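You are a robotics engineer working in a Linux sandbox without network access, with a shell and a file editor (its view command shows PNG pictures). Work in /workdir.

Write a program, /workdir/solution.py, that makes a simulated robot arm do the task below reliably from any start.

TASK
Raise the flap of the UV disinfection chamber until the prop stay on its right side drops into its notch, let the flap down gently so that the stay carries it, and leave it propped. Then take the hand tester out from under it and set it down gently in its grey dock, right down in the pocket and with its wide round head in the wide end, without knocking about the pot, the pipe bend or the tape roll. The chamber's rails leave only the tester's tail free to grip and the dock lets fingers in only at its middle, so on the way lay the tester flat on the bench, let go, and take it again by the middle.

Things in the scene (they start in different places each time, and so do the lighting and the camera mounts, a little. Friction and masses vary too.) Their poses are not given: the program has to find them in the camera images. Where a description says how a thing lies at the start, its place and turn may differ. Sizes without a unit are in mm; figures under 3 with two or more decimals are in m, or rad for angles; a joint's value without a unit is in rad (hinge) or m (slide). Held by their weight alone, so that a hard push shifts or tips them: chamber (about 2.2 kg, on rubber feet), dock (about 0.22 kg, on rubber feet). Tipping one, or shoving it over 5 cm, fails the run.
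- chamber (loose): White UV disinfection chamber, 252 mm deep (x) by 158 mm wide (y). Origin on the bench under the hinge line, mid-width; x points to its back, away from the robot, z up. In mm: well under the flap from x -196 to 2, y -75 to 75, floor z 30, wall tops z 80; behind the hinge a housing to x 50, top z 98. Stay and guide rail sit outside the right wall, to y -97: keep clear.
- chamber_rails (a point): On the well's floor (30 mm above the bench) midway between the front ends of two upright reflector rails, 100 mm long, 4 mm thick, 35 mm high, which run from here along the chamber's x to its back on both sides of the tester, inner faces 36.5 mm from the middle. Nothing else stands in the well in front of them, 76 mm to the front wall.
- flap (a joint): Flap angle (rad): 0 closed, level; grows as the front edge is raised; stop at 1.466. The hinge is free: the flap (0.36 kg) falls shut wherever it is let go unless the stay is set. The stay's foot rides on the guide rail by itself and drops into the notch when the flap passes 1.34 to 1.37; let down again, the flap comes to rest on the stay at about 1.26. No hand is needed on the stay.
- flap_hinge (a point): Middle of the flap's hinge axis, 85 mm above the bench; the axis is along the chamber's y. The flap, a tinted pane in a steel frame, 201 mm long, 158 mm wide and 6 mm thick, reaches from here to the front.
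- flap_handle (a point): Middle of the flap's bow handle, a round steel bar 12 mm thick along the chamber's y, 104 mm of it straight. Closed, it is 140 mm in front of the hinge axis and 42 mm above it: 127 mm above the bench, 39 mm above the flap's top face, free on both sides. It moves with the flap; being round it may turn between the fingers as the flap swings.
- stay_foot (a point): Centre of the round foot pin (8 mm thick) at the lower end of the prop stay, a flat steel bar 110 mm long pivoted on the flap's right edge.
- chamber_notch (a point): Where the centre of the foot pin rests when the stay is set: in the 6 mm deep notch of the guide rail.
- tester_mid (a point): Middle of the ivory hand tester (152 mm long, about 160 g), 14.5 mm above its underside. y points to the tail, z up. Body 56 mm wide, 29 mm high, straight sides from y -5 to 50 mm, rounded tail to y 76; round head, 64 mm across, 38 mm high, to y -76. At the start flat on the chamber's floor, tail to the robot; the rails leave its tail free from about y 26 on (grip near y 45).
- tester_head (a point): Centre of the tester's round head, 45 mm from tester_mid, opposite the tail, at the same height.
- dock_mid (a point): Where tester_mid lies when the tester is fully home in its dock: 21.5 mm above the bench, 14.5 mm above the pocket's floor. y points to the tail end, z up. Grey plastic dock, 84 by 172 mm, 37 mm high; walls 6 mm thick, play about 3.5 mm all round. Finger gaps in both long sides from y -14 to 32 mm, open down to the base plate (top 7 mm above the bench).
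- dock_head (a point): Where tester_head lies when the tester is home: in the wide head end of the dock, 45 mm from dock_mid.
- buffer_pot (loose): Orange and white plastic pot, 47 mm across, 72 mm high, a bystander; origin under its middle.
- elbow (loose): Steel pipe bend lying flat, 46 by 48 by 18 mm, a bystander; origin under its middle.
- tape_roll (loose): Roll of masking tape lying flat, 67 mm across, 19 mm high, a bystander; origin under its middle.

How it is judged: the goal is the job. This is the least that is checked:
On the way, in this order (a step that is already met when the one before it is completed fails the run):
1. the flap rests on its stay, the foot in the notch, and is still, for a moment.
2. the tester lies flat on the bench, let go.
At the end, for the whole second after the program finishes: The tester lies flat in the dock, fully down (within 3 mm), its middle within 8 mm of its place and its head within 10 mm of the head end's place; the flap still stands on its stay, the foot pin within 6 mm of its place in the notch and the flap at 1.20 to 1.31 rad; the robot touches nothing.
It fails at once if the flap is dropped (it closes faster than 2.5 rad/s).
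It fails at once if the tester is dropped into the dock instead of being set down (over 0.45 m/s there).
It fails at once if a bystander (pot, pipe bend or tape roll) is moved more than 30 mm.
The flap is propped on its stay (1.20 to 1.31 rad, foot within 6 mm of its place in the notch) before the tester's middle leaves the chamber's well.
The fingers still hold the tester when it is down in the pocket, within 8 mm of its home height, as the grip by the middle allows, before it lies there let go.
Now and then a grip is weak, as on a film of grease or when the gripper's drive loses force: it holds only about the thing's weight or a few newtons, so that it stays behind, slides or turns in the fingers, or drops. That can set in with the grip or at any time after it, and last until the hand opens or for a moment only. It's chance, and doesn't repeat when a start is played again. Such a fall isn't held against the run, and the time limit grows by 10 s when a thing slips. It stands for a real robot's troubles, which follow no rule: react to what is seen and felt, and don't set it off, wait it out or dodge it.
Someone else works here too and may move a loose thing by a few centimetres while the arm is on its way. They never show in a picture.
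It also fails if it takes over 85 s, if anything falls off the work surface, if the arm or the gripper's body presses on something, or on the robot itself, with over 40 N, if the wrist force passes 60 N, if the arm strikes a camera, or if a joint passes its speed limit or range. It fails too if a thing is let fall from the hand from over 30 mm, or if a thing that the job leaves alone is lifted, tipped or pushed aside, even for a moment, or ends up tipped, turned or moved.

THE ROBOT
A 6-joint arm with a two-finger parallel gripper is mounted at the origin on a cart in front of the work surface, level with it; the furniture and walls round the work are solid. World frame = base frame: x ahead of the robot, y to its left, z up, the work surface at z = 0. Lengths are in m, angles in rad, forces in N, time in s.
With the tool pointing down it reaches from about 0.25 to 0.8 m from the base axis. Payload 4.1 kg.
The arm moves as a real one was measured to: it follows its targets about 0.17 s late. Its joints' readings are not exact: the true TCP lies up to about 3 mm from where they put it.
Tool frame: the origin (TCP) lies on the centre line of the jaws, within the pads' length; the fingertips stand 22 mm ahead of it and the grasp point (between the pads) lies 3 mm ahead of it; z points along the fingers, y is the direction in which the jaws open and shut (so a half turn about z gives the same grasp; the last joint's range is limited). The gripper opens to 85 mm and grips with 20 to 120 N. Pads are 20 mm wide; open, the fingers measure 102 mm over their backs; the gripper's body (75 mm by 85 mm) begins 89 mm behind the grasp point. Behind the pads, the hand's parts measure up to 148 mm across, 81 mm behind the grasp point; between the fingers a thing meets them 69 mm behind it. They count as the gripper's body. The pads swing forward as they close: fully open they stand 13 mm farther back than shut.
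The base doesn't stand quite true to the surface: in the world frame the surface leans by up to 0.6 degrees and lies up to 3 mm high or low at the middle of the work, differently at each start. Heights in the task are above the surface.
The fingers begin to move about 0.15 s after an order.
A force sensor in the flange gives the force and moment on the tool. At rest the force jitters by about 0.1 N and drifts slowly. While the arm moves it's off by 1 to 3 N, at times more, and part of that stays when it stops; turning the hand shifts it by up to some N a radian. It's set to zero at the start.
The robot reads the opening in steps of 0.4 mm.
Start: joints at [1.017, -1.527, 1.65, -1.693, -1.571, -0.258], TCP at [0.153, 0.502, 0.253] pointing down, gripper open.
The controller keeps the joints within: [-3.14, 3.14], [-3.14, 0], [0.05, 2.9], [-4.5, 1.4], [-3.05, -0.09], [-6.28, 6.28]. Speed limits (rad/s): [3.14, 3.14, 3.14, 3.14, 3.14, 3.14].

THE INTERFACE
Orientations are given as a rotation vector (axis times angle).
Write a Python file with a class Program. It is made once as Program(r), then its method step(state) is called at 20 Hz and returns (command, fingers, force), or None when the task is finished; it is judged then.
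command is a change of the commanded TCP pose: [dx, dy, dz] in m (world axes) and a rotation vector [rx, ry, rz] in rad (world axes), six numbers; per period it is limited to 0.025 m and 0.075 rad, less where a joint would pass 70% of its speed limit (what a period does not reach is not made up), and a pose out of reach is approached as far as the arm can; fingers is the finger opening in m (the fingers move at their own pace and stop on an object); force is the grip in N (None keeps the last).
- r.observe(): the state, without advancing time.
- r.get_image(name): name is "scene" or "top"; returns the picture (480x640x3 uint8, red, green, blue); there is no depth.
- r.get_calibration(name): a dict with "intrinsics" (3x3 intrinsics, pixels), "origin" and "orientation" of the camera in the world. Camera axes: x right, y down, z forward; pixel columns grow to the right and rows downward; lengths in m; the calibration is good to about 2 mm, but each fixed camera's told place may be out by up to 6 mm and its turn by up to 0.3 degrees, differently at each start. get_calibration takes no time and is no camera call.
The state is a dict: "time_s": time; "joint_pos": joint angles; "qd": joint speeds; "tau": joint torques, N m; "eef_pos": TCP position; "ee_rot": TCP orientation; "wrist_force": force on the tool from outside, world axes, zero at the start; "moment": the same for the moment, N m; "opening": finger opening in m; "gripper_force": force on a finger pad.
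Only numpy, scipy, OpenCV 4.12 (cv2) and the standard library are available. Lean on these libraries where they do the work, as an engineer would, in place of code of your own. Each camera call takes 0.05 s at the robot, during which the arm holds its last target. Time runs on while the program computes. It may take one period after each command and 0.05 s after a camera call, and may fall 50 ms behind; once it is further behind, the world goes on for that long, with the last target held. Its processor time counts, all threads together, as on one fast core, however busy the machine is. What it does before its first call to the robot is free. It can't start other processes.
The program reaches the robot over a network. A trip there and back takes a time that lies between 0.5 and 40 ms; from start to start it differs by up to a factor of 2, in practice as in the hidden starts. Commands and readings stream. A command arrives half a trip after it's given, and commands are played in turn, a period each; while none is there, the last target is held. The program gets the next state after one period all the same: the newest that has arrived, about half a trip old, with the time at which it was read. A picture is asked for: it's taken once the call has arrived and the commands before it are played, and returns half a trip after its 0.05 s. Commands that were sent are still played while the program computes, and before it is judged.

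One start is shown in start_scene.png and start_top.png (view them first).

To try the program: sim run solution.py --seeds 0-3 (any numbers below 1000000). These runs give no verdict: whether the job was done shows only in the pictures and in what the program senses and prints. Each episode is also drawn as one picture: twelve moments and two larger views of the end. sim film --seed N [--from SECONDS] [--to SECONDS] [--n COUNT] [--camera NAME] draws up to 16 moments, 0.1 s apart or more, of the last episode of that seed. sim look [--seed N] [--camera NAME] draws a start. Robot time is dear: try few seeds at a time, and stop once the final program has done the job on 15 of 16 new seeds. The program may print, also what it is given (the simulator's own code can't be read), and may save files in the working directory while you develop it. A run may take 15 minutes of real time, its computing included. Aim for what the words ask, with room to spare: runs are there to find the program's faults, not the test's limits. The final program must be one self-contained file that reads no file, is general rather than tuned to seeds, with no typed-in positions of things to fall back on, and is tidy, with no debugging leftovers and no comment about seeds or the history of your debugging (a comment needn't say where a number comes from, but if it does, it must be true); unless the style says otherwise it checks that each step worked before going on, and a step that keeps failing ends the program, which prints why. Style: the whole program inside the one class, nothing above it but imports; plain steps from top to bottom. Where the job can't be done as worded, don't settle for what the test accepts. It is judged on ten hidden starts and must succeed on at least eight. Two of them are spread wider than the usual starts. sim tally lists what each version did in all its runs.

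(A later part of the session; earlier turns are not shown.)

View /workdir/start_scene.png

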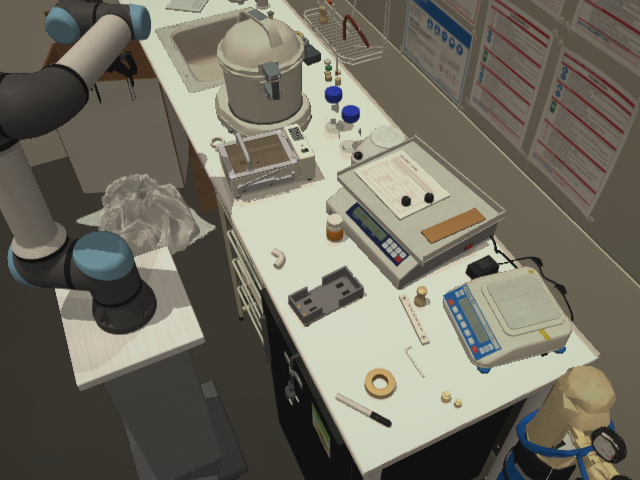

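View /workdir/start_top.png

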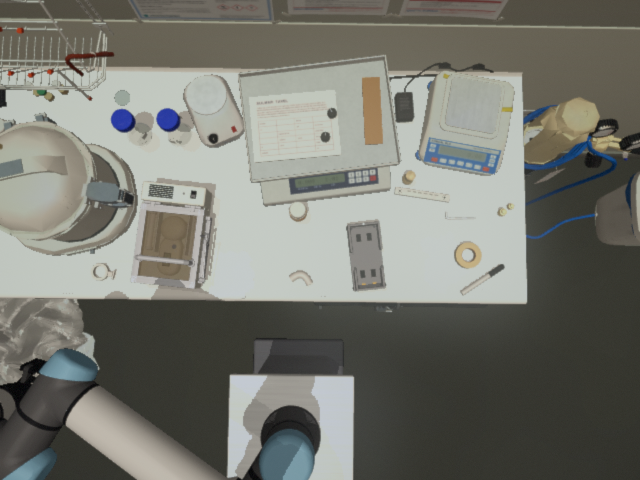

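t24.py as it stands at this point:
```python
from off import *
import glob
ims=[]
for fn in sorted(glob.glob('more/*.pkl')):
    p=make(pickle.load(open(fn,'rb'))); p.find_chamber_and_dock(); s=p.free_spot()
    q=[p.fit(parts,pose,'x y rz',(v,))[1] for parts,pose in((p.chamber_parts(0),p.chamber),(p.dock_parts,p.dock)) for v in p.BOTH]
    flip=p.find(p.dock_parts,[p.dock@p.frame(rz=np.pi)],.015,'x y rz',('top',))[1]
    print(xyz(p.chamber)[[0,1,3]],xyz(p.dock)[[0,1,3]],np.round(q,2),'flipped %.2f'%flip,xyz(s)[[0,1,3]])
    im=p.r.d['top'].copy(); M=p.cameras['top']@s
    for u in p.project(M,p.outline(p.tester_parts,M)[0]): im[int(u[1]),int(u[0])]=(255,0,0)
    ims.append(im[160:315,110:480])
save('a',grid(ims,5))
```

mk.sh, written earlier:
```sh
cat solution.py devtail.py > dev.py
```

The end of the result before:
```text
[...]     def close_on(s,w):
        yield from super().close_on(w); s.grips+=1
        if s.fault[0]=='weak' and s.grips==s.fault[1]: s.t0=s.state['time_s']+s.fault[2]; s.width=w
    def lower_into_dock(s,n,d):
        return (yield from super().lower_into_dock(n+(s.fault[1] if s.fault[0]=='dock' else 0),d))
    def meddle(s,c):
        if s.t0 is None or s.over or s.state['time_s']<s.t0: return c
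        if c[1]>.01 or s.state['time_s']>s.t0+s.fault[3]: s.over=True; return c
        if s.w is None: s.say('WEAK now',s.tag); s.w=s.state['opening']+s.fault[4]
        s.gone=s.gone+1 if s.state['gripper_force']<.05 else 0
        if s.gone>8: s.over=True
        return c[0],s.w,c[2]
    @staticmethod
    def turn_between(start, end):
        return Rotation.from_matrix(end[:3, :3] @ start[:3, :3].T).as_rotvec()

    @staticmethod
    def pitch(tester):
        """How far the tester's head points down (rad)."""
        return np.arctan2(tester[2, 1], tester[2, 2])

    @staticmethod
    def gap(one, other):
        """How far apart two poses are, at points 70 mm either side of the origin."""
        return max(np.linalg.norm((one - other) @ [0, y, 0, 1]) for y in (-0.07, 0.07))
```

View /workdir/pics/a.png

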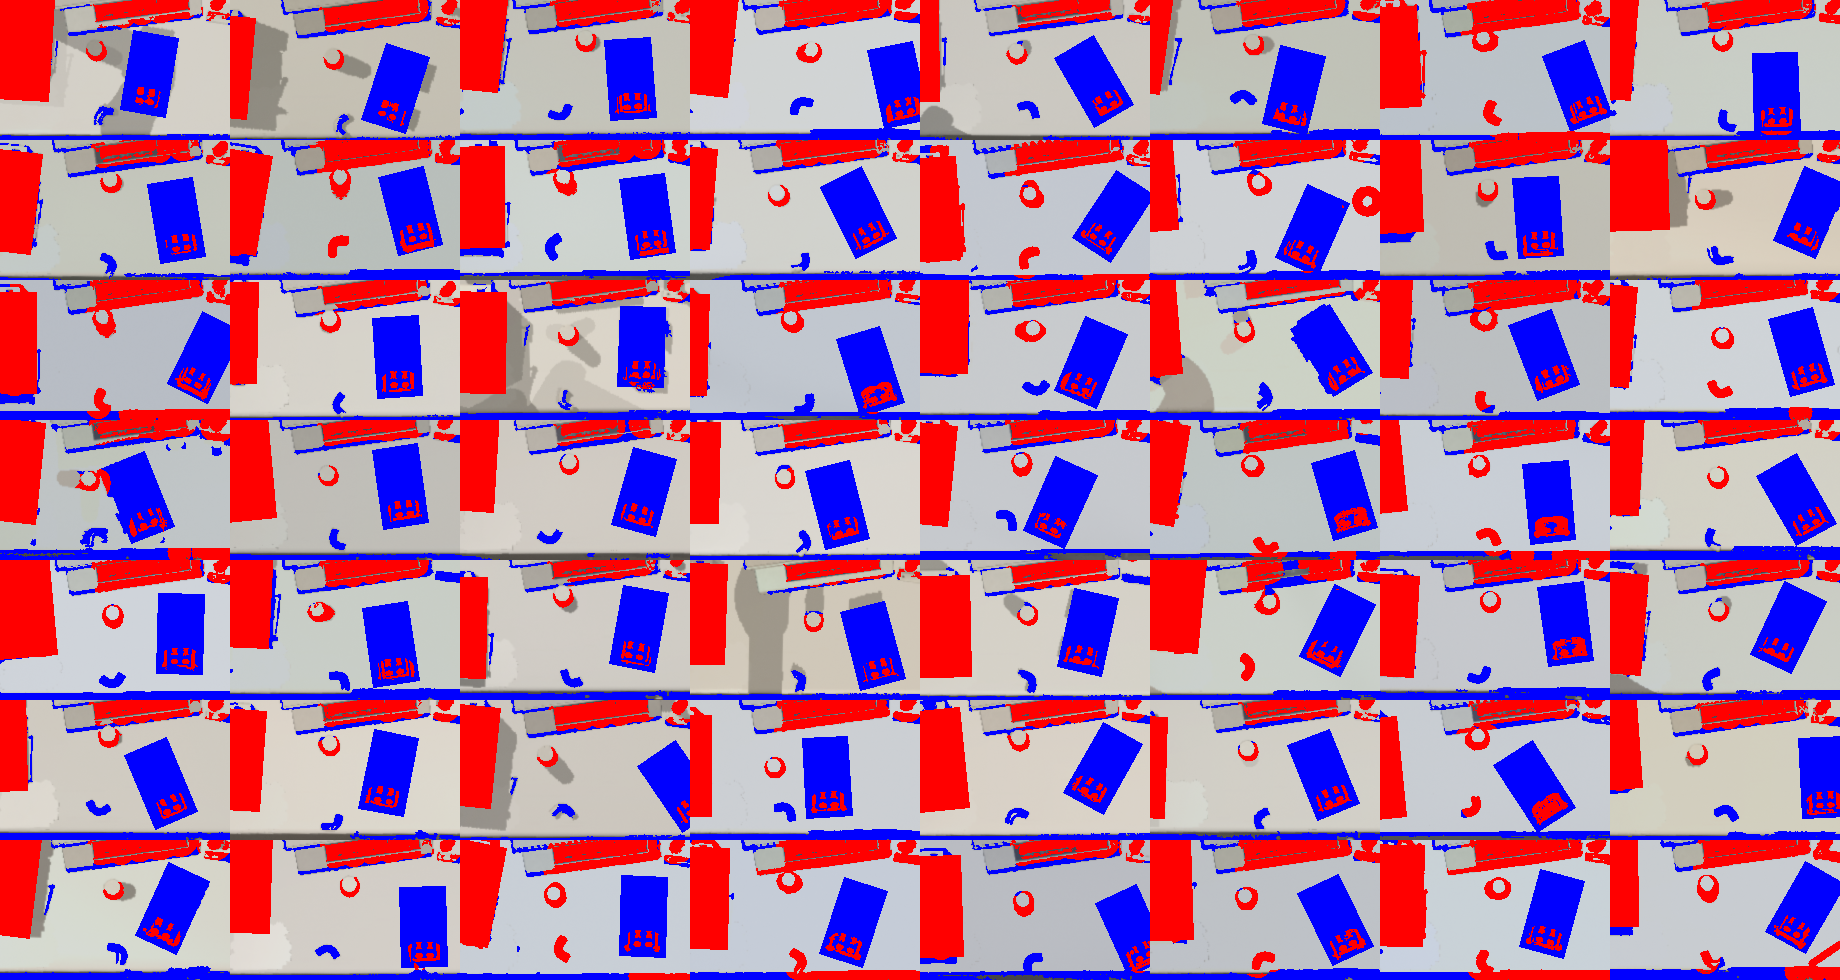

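```bash
cd /workdir && cat off.py; python3 t24.py | awk '{print NR+99, $0}'; ls logs keep
```

View /workdir/pics/a.png

```text
from load import *
import importlib, solution, time
class Fake:
    def __init__(s,d): s.d=d
    def get_image(s,n): return s.d[n]
    def get_calibration(s,n): return s.d[n+'_cal']
    def observe(s): return s.d['state']
def see(p,d):
    p.r.d=d; p.state=d['state']; p.target=p.hand(); p.look()
def make(d):
    p=solution.Program(Fake(d)); see(p,d); return p
def xyz(T): return np.r_[T[:3,3]*1000,np.degrees(np.arctan2(T[1,0],T[0,0])),np.degrees(np.arctan2(T[2,1],T[2,2]))].round(1)
def draw(p,name,items,center,half=50,scale=4):
    im=p.r.d[name]; u,v=p.project(p.cameras[name],np.array([center]))[0].astype(int)
    out=cv2.warpAffine(im,np.float32([[scale,0,-(u-half)*scale],[0,scale,-(v-half)*scale]]),(2*half*scale,)*2,flags=cv2.INTER_CUBIC)
    for parts,pose in items:
        M=p.cameras[name]@pose; pts,ri,ch=p.outline(parts,M)
        for q,c in zip((p.project(M,pts)-[u-half,v-half])*scale,ch): cv2.circle(out,tuple(np.round(q).astype(int)),1,(255,0,0) if c else (0,255,0),-1)
    return out
np.set_printoptions(suppress=True,linewidth=200)
cv2.setNumThreads(1)
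def showy(p,c):
    y=p.pictures[c][...,1]; m=np.median(y[200:330,250:450]); return np.repeat(np.clip((y-m+.3)/1.0*255,0,255).astype(np.uint8)[...,None],3,2)
100 [628.1 212.5  -3.3] [ 488.8 -124.4   80.9] [0.75 0.84 0.92 0.83] flipped 0.64 [ 453.6 -257.2   90. ]
101 [585.9 286.   -5.2] [ 452.1 -165.9   72.2] [0.7  0.82 0.87 0.82] flipped 0.62 [439.3 100.9  90. ]
102 [653.4 230.2  -6.1] [ 476.  -177.5   94.2] [0.72 0.83 0.77 0.71] flipped 0.71 [495.1  33.2  64.2]
103 [641.6 229.2  -6.4] [ 461.4 -272.5  102.2] [0.65 0.72 0.75 0.89] flipped 0.63 [481.9  65.5 115.8]
104 [621.4 298.7   0.5] [ 469.1 -186.4  120.2] [0.69 0.84 0.82 0.88] flipped 0.68 [480.2  95.5  90. ]
105 [649.9 293.7  -8. ] [ 448.4 -110.3   76.3] [0.55 0.71 0.95 0.81] flipped 0.66 [444.8 125.7  90. ]
106 [604.8 253.2   2.2] [ 459.2 -245.1  110.5] [0.59 0.74 0.88 0.79] flipped 0.67 [482.1  51.6 115.8]
107 [632.4 278.5  -4.5] [ 441.5 -166.6   91.9] [0.71 0.84 0.77 0.81] flipped 0.65 [477.2  91.   90. ]
108 [598.8 244.3  -6.7] [ 472.7 -193.5   99.2] [0.56 0.68 0.92 0.8 ] flipped 0.63 [471.2  58.   90. ]
109 [600.5 247.3  -9.8] [ 496.8 -203.3  104.1] [0.65 0.79 0.7  0.75] flipped 0.54 [489.6  78.1 115.8]
110 [605.7 235.2   0.5] [ 482.9 -220.4   97.9] [0.5  0.68 0.83 0.79] flipped 0.68 [454.3 -88.2  90. ]
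111 [608.4 281.5  -4.6] [ 491.5 -172.4  116.3] [0.77 0.84 0.69 0.81] flipped 0.71 [455.2  99.8 107.2]
112 [576.8 252.5   3.7] [ 482.9 -234.4   56.7] [0.68 0.71 0.82 0.72] flipped 0.62 [470.   54.8 107.2]
113 [643.6 288.    4.2] [ 447.4 -157.3   66.2] [0.61 0.75 0.83 0.8 ] flipped 0.73 [480.7  75.5  90. ]
114 [641.9 246.    2.3] [ 480.1 -146.9   93.6] [0.83 0.85 0.71 0.86] flipped 0.73 [436.   66.9 107.2]
115 [648.8 202.5   1.7] [ 492.9 -250.9   67.3] [0.76 0.84 0.89 0.79] flipped 0.79 [480.9 -81.1  98.6]
116 [593.2 253.5  -0.3] [ 478.9 -263.9   63.9] [0.61 0.75 0.79 0.67] flipped 0.58 [486.1  55.2  98.6]
117 [619.2 276.1  -1.3] [ 480.9 -171.    93.1] [0.63 0.79 0.73 0.84] flipped 0.55 [475.   79.1  90. ]
118 [593.6 230.7  -0.3] [ 506.3 -205.9   88.2] [0.72 0.83 0.82 0.69] flipped 0.72 [460.   42.7  90. ]
119 [589.  299.4  -1.3] [ 446.  -201.9  107.6] [0.52 0.76 0.78 0.87] flipped 0.76 [457.5 100.2  90. ]
120 [644.1 224.   -0.7] [ 467.1 -177.9   67.2] [0.65 0.46 0.66 0.73] flipped 0.68 [475.6  48.8 107.2]
121 [633.  279.7   4.6] [ 496.4 -205.   122.1] [0.77 0.83 0.86 0.92] flipped 0.66 [449.9  72.2 107.2]
122 [635.1 265.6  -2.8] [ 486.3 -161.4  110.9] [0.62 0.81 0.82 0.86] flipped 0.74 [470.8  80.3 107.2]
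123 [614.5 281.1  -5.3] [ 493.8 -229.4  105.9] [0.61 0.7  0.66 0.79] flipped 0.62 [484.4 101.8 107.2]
124 [624.5 235.7  -6.2] [479.8 -96.8 111.8] [0.73 0.76 0.85 0.87] flipped 0.73 [ 477.6 -268.5   90. ]
125 [622.2 247.9   5.6] [ 507.6 -177.3   98.3] [0.8  0.84 0.86 0.9 ] flipped 0.66 [450.2  64.  124.4]
126 [651.  249.9  -3.6] [ 494.2 -211.7   74.3] [0.72 0.82 0.92 0.82] flipped 0.62 [492.7  73.2 115.8]
127 [618.3 269.5  -1.1] [ 461.8 -119.7  104.1] [0.66 0.74 0.72 0.79] flipped 0.86 [445.1  81.2 107.2]
128 [617.6 257.2  -5.4] [ 466.8 -101.5   66.4] [0.58 0.59 0.83 0.7 ] flipped 0.70 [ 462.5 -246.1   81.4]
129 [623.8 251.8  -9.7] [ 485.4 -236.7  106.3] [0.67 0.79 0.77 0.71] flipped 0.68 [470.5  73.5  90. ]
130 [639.8 296.    5.4] [ 468.5 -174.3   95.6] [0.61 0.79 0.83 0.85] flipped 0.73 [479.5  79.8  98.6]
131 [642.6 262.9  -3.1] [ 474.  -217.6  119.8] [0.64 0.77 0.77 0.78] flipped 0.70 [463.4  86.1 115.8]
132 [629.8 220.1   5.1] [ 489.6 -202.8   88.7] [0.59 0.69 0.75 0.75] flipped 0.70 [ 454.9 -342.1   98.6]
133 [658.9 239.7  -2.9] [ 462.4 -153.2   98.2] [0.62 0.8  0.71 0.76] flipped 0.75 [435.7  71.5  90. ]
134 [581.3 277.6  -1.5] [ 501.8 -198.7   79.5] [0.83 0.83 0.73 0.73] flipped 0.65 [451.6  81.1  90. ]
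135 [615.6 254.3  -1.3] [ 459.3 -208.4  104.7] [0.68 0.82 0.91 0.92] flipped 0.64 [482.4  59.4  98.6]
136 [582.3 221.6   1.5] [ 491.9 -171.3   77.6] [0.8  0.83 0.76 0.89] flipped 0.81 [ 452.1 -301.6   90. ]
137 [649.6 206.7  -5.4] [ 497.2 -220.6   64.2] [0.59 0.64 0.83 0.85] flipped 0.71 [508.7  44.2  90. ]
138 [587.6 250.5  -3.5] [ 514.  -216.    97.8] [0.58 0.76 0.8  0.79] flipped 0.66 [490.9  56.2  90. ]
139 [594.3 252.3  -4.9] [ 504.3 -196.9   64.5] [0.67 0.81 0.82 0.73] flipped 0.86 [479.5  63.2  90. ]
keep:
run_0.3936.pkl
run_0.3980.pkl
sol_before_thresh.py

logs:
ex_0.3710.pkl
ex_0.3994.pkl
run_0.3688.pkl
run_0.3707.pkl
run_0.3710.pkl
run_0.3758.pkl
run_0.3766.pkl
run_0.3794.pkl
run_0.3827.pkl
run_0.3828.pkl
run_0.3863.pkl
run_0.3936.pkl
run_0.3937.pkl
run_0.3980.pkl
run_0.3994.pkl
run_0.4075.pkl
run_0.4094.pkl
run_0.4106.pkl
```

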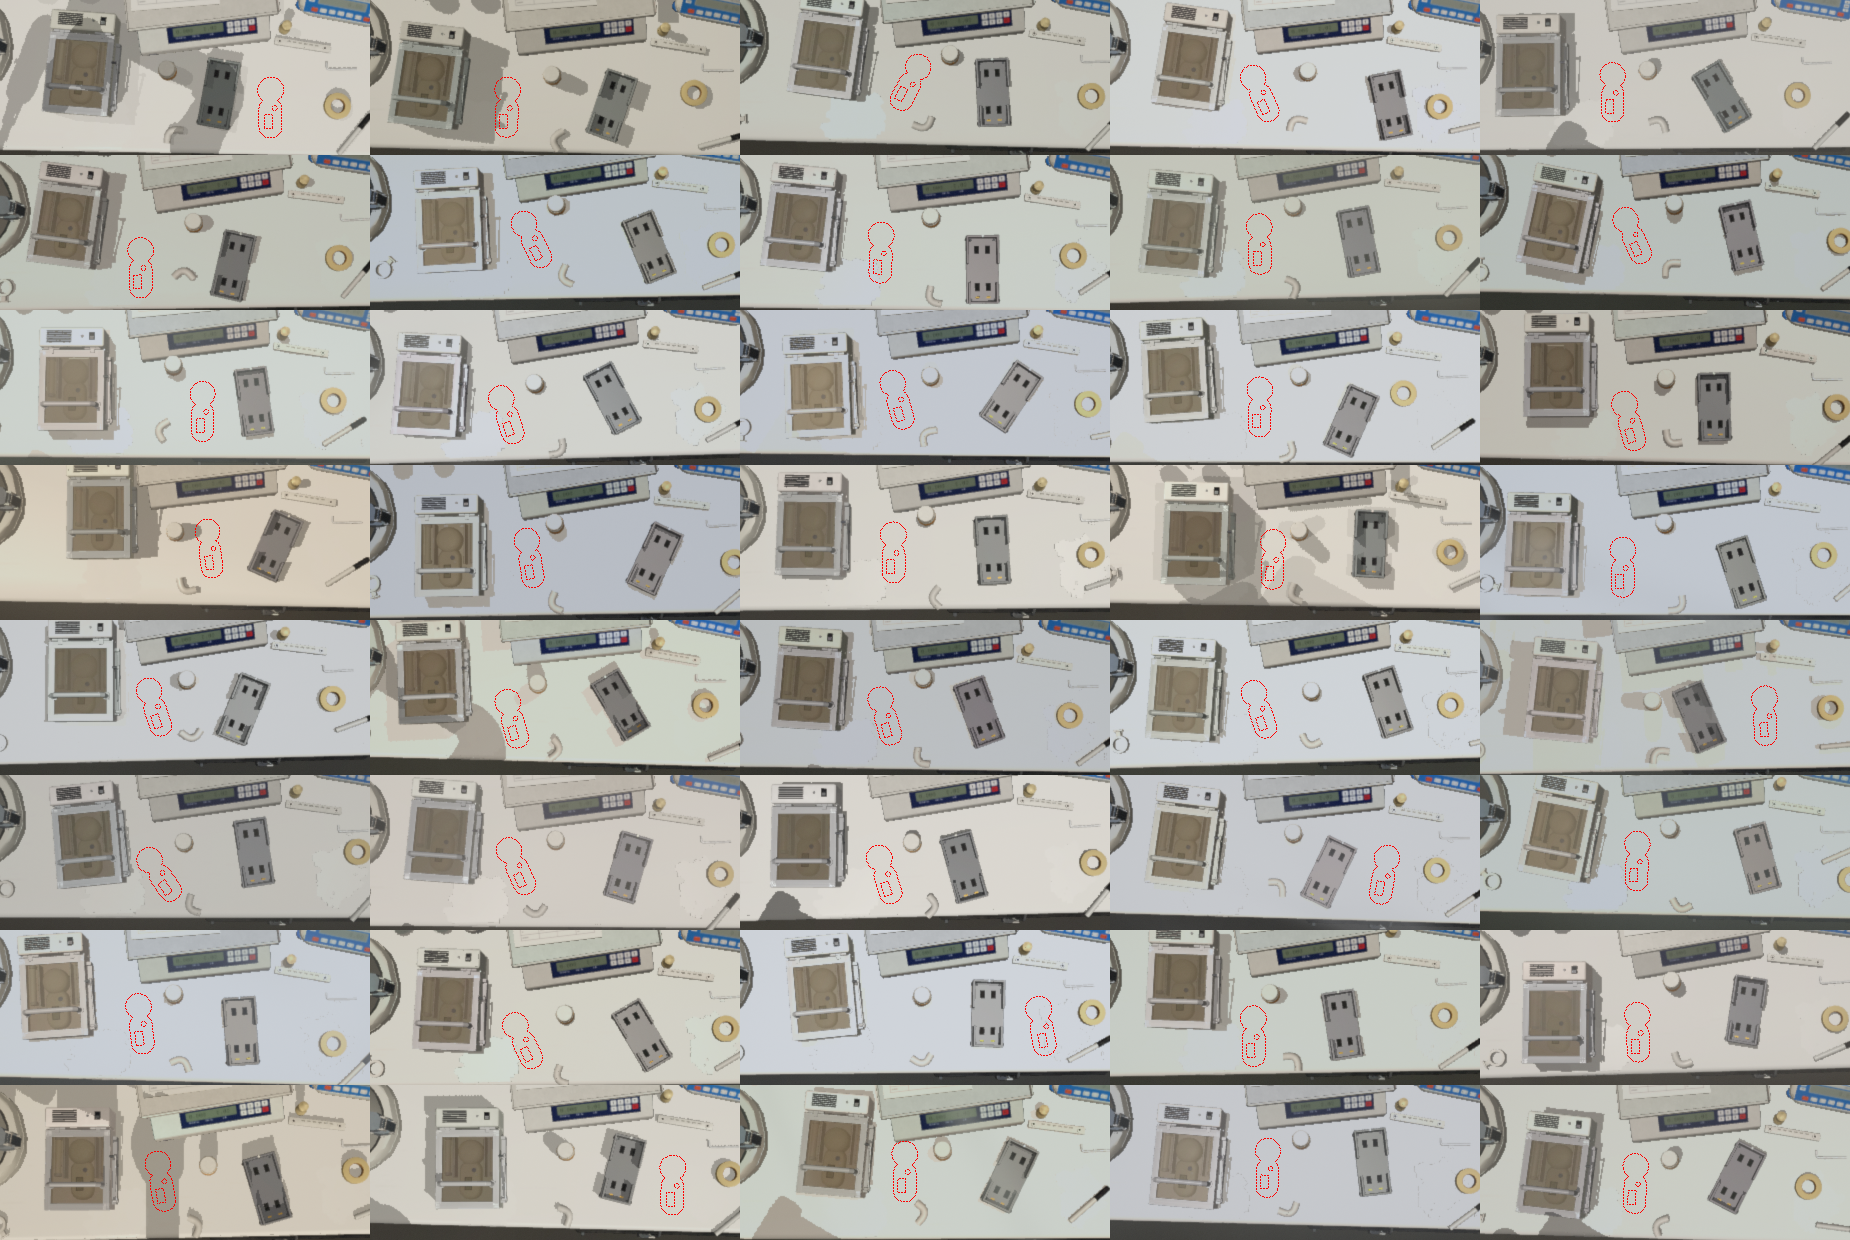

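```bash
cd /workdir && cat > t26.py <<'EOF'
from off import *
import glob
def recs(fn):
    f=open(fn,'rb'); out=[]
    while True:
        try: out.append(pickle.load(f))
        except Exception: return out
for fn in sorted(glob.glob('logs/run*.pkl'))+sorted(glob.glob('keep/run*.pkl')):
    L=[d for d in recs(fn) if 'top' in d]
    p=make(L[0]); p.find_chamber_and_dock(); out=[]
    for d in L[1:]:
        if np.linalg.norm(d['state']['eef_pos'][:2]-[.29,.22])>.03: continue
        see(p,d)
        try:
            rough=p.find_anywhere('t',p.tester_parts,np.arange(0,2*np.pi,.13))
            pose,q=p.fit(p.tester_parts,rough,'x y z rz',p.BOTH)
            pose,q=p.fit(p.tester_parts,pose,'x y z rz',p.BOTH)
            out.append('%.2f/%.2f'%(q,p.fit(p.tester_parts[2:],pose,'x y',('top',))[1]))
        except Exception as e: out.append('ERR')
    print(fn,out)
EOF
python3 t26.py
```

```bash
cd /workdir && sh mk.sh && sim run dev.py --seeds 132,137 2>&1 | tail -50
```

```text
logs/run_0.3688.pkl ['0.63/1.00', '0.99/0.90', '0.85/0.95']
logs/run_0.3707.pkl ['0.59/1.00', '0.87/1.00', '0.85/0.97']
logs/run_0.3710.pkl ['0.60/1.00', '0.95/0.92', '0.89/0.93']
logs/run_0.3758.pkl ['0.61/1.00', '0.94/1.00', '0.79/0.95']
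logs/run_0.3766.pkl ['0.61/1.00', '0.94/1.00', '0.86/0.95']
logs/run_0.3794.pkl ['0.54/0.97', '0.89/0.92', '0.87/0.97']
logs/run_0.3827.pkl ['0.53/1.00', '0.96/1.00', '0.78/0.95']
logs/run_0.3828.pkl ['0.61/1.00', '0.85/0.92', '0.86/0.97']
logs/run_0.3863.pkl ['0.65/1.00', '0.99/0.90', '0.88/0.97']
logs/run_0.3936.pkl ['0.53/1.00', '0.90/1.00', '0.88/1.00']
logs/run_0.3937.pkl ['0.56/1.00', '0.85/0.97', '0.87/0.92']
logs/run_0.3980.pkl ['0.61/1.00', '0.99/0.97', '0.85/0.97']
logs/run_0.3994.pkl ['0.69/1.00', '0.99/1.00', '0.84/0.97']
logs/run_0.4075.pkl ['0.58/1.00', '0.96/0.97', '0.86/1.00']
logs/run_0.4094.pkl ['0.58/1.00', '0.90/0.97', '0.87/0.92']
logs/run_0.4106.pkl ['0.64/1.00', '0.94/0.95', '0.87/0.95']
keep/run_0.3936.pkl ['0.54/1.00', '0.49/1.00', '0.90/1.00', '0.90/0.97', '0.88/0.97']
keep/run_0.3980.pkl ['0.62/1.00', '0.59/1.00', '0.62/1.00', '0.98/0.92', '0.85/0.97']
```

```text
seed 132: ran (58.05 s, 2.94 s of it while the program computed)
  peaks (forces smoothed over 0.04 s; joint_speed as a share of its limit): {'wrist_N': 24.27, 'joint_speed': 0.42}
  printed:
    key 0.3908
    13.1 CHAMBER [633.2, 279.5, 0.0, 4.8, 0.0] [631.0, 280.5, 0.0, 4.2, 0.0] 1.254
    16.7 survey ch [631.2, 280.3, 0.0, 4.2] flap 1.257 dock [496.3, -205.1, 0.0, 122.2] T [535.9, 272.1, 30.0, 96.9, 0.0] err [ 3.1 -6.3 -0.6]
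    30.2 GRIP 0.0 [44.7 24. ]
    37.4 survey ch [631.2, 280.3, 0.0, 4.2] flap 1.257 dock [496.3, -205.0, 0.0, 122.2] T [448.5, 71.6, 0.0, 106.8, 0.0] err [ 3.2 -6.5 -1.9]
    37.4 vs spot [-1.1, 0.8, 0.0, -0.4, 0.0]
    45.4 GRIP 0.0 [10.7 26.1]
    52.4 lowered True nudge 0.0 z 0.2
    56.3 survey ch [631.2, 280.4, 0.0, 4.2] flap 1.257 dock [496.0, -205.3, 0.0, 122.2] T [496.2, -207.5, 7.0, 122.7, 0.0] err [ 3.2 -6.6 -1.9]
    56.3 in dock [-2.0, 1.0, 7.0, 0.5, 0.0] top only vs earlier dock [-2.5, 1.9, 7.0, 0.1, 0.0]
    Done: the flap is propped and the tester is in its dock.
seed 137: ran (36.38 s, 4.42 s of it while the program computed)
  peaks (forces smoothed over 0.04 s; joint_speed as a share of its limit): {'wrist_N': 15.53, 'joint_speed': 0.44}
  printed:
    key 0.3701
    17.0 CHAMBER [602.7, 252.9, 0.0, 2.4, 0.0] [602.9, 252.9, 0.0, 2.3, 0.0] 1.192
    17.0 survey ch [602.9, 252.9, 0.0, 2.3] flap 1.192 dock [459.3, -245.1, 0.0, 110.7] T [503.8, 249.0, 30.0, 93.2, 0.0] err [-5.7  1.  -0.1]
    prop_flap: the flap is not closed
    22.8 CHAMBER [602.7, 253.0, 0.0, 2.3, 0.0] [603.0, 252.9, 0.0, 2.3, 0.0] 1.192
    22.8 survey ch [603.0, 252.9, 0.0, 2.3] flap 1.192 dock [459.3, -245.1, 0.0, 110.7] T [503.9, 248.9, 30.0, 93.0, 0.0] err [-5.8  1.2 -0.1]
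    prop_flap: the flap is not closed
    28.7 CHAMBER [602.7, 253.0, 0.0, 2.3, 0.0] [602.9, 252.8, 0.0, 2.3, 0.0] 1.191
    28.7 survey ch [602.9, 252.8, 0.0, 2.3] flap 1.191 dock [459.3, -245.1, 0.0, 110.7] T [503.8, 249.0, 30.0, 93.2, 0.0] err [-5.8  1.2 -0.1]
    31.4 CHAMBER [602.9, 252.8, 0.0, 2.3, 0.0] [602.9, 253.1, 0.0, 2.3, 0.0] 1.189
    prop_flap: the flap is not closed
    34.6 CHAMBER [602.9, 253.1, 0.0, 2.3, 0.0] [602.9, 252.9, 0.0, 2.3, 0.0] 1.191
    34.6 survey ch [602.9, 252.9, 0.0, 2.3] flap 1.191 dock [459.3, -245.1, 0.0, 110.7] T [503.9, 249.0, 30.0, 93.2, 0.0] err [-5.6  1.  -0.1]
    Stopped: prop_flap failed 4 times
seed 132 drawn, picture: /workdir/pics/film_83_132.png
seed 137 drawn, picture: /workdir/pics/film_83_137.png
2 run
```

View /workdir/pics/film_83_137.png

```bash
cd /workdir && cp logs/run_0.3701.pkl keep/ && cat > t27.py <<'EOF'
from off import *
import sys
def recs(fn):
    f=open(fn,'rb'); out=[]
    while True:
        try: out.append(pickle.load(f))
        except Exception: return out
L=[d for d in recs('keep/run_0.3701.pkl') if 'top' in d]
p=make(L[0]); p.find_chamber_and_dock(); print(xyz(p.chamber)); ims=[]
for d in L[1:4]:
    see(p,d); b=p.chamber
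    for a in (0,1.26,1.19):
        T,q=p.find(p.chamber_parts(a),p.turned(b),.07,'x y rz'); print(round(d['state']['time_s'],1),a,xyz(T),round(q,2))
    p.follow_chamber(); print('->',xyz(p.chamber),p.flap_angle)
    housing,q=p.fit(p.housing_parts,p.chamber,'x y',p.BOTH); print('housing',xyz(housing),q)
    if p.flap_angle:
        for n in p.BOTH: ims.append(draw(p,n,[(p.chamber_parts(p.flap_angle),housing)],(housing@[-.06,0,.15,1])[:3],110,4))
save('a',grid(ims,2))
EOF
python3 t27.py
```

View /workdir/pics/a.png

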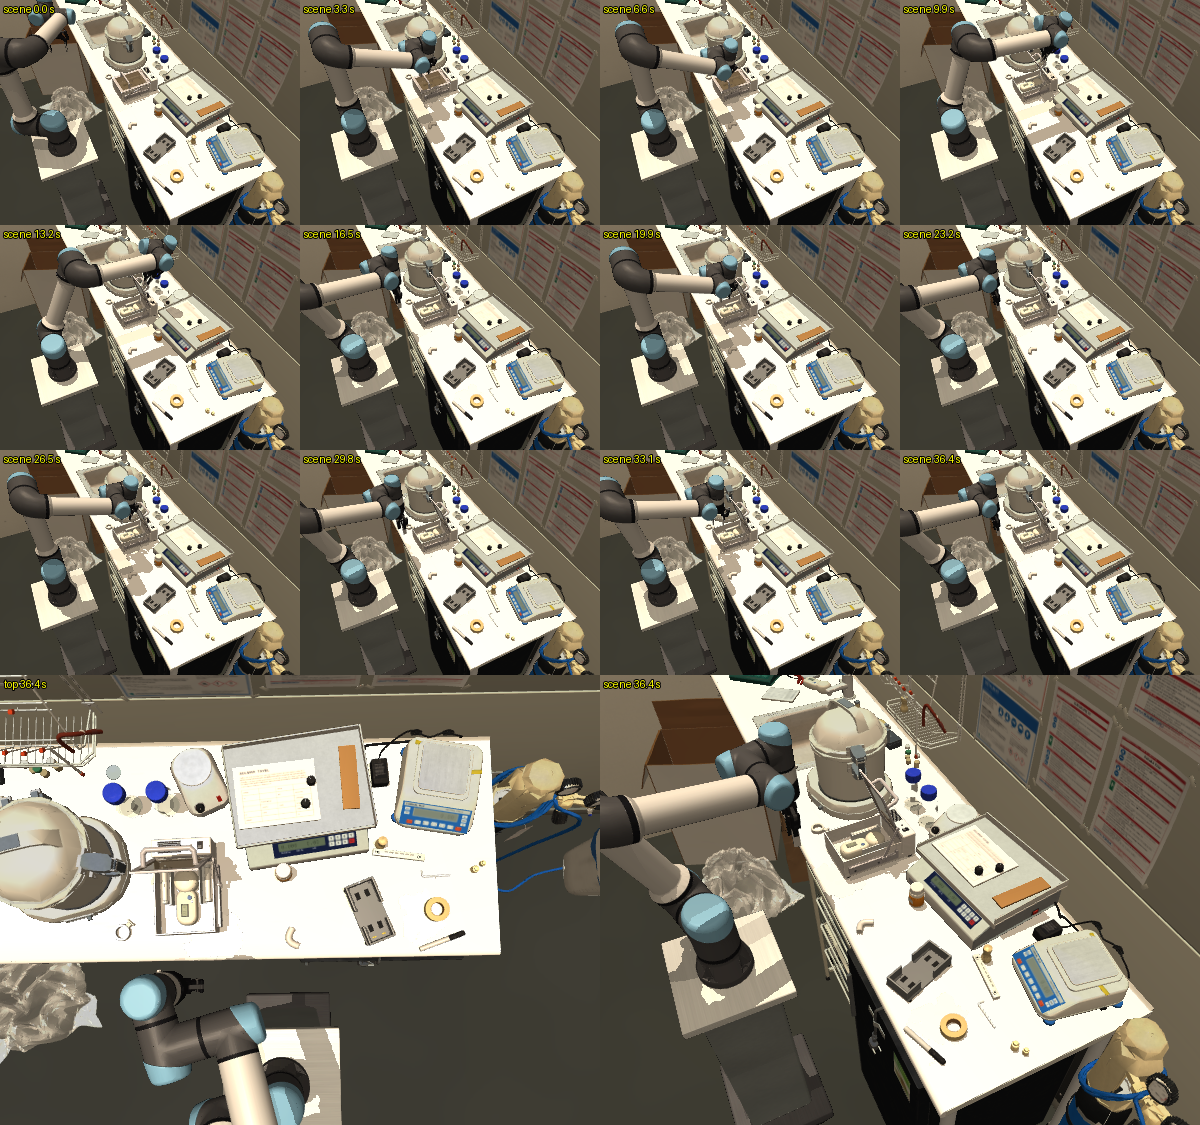

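```text
[604.8 253.2   0.    2.2   0. ]
3.3 0 [604.5 252.9   0.    2.2   0. ] 0.54
3.3 1.26 [616.9 251.1   0.    0.9   0. ] 0.24
3.3 1.19 [603.1 252.8   0.    1.9   0. ] 0.38
-> [604.5 252.9   0.    2.2   0. ] 0.0
housing [602.5 252.9   0.    2.2   0. ] 0.6462585034013606
13.5 0 [606.1 252.8   0.    2.2   0. ] 0.3
13.5 1.26 [602.7 252.9   0.    2.4   0. ] 0.44
13.5 1.19 [603.3 252.9   0.    2.4   0. ] 0.37
-> [602.7 252.9   0.    2.4   0. ] 1.2587987024126481
housing [602.8 252.8   0.    2.4   0. ] 0.5254237288135594
17.0 0 [603.2 253.1   0.    2.5   0. ] 0.35
17.0 1.26 [616.1 253.8   0.    2.7   0. ] 0.3
17.0 1.19 [602.9 252.9   0.    2.3   0. ] 0.48
-> [602.9 252.9   0.    2.3   0. ] 1.191565305472965
housing [602.7 252.8   0.    2.3   0. ] 0.6610169491525424
```

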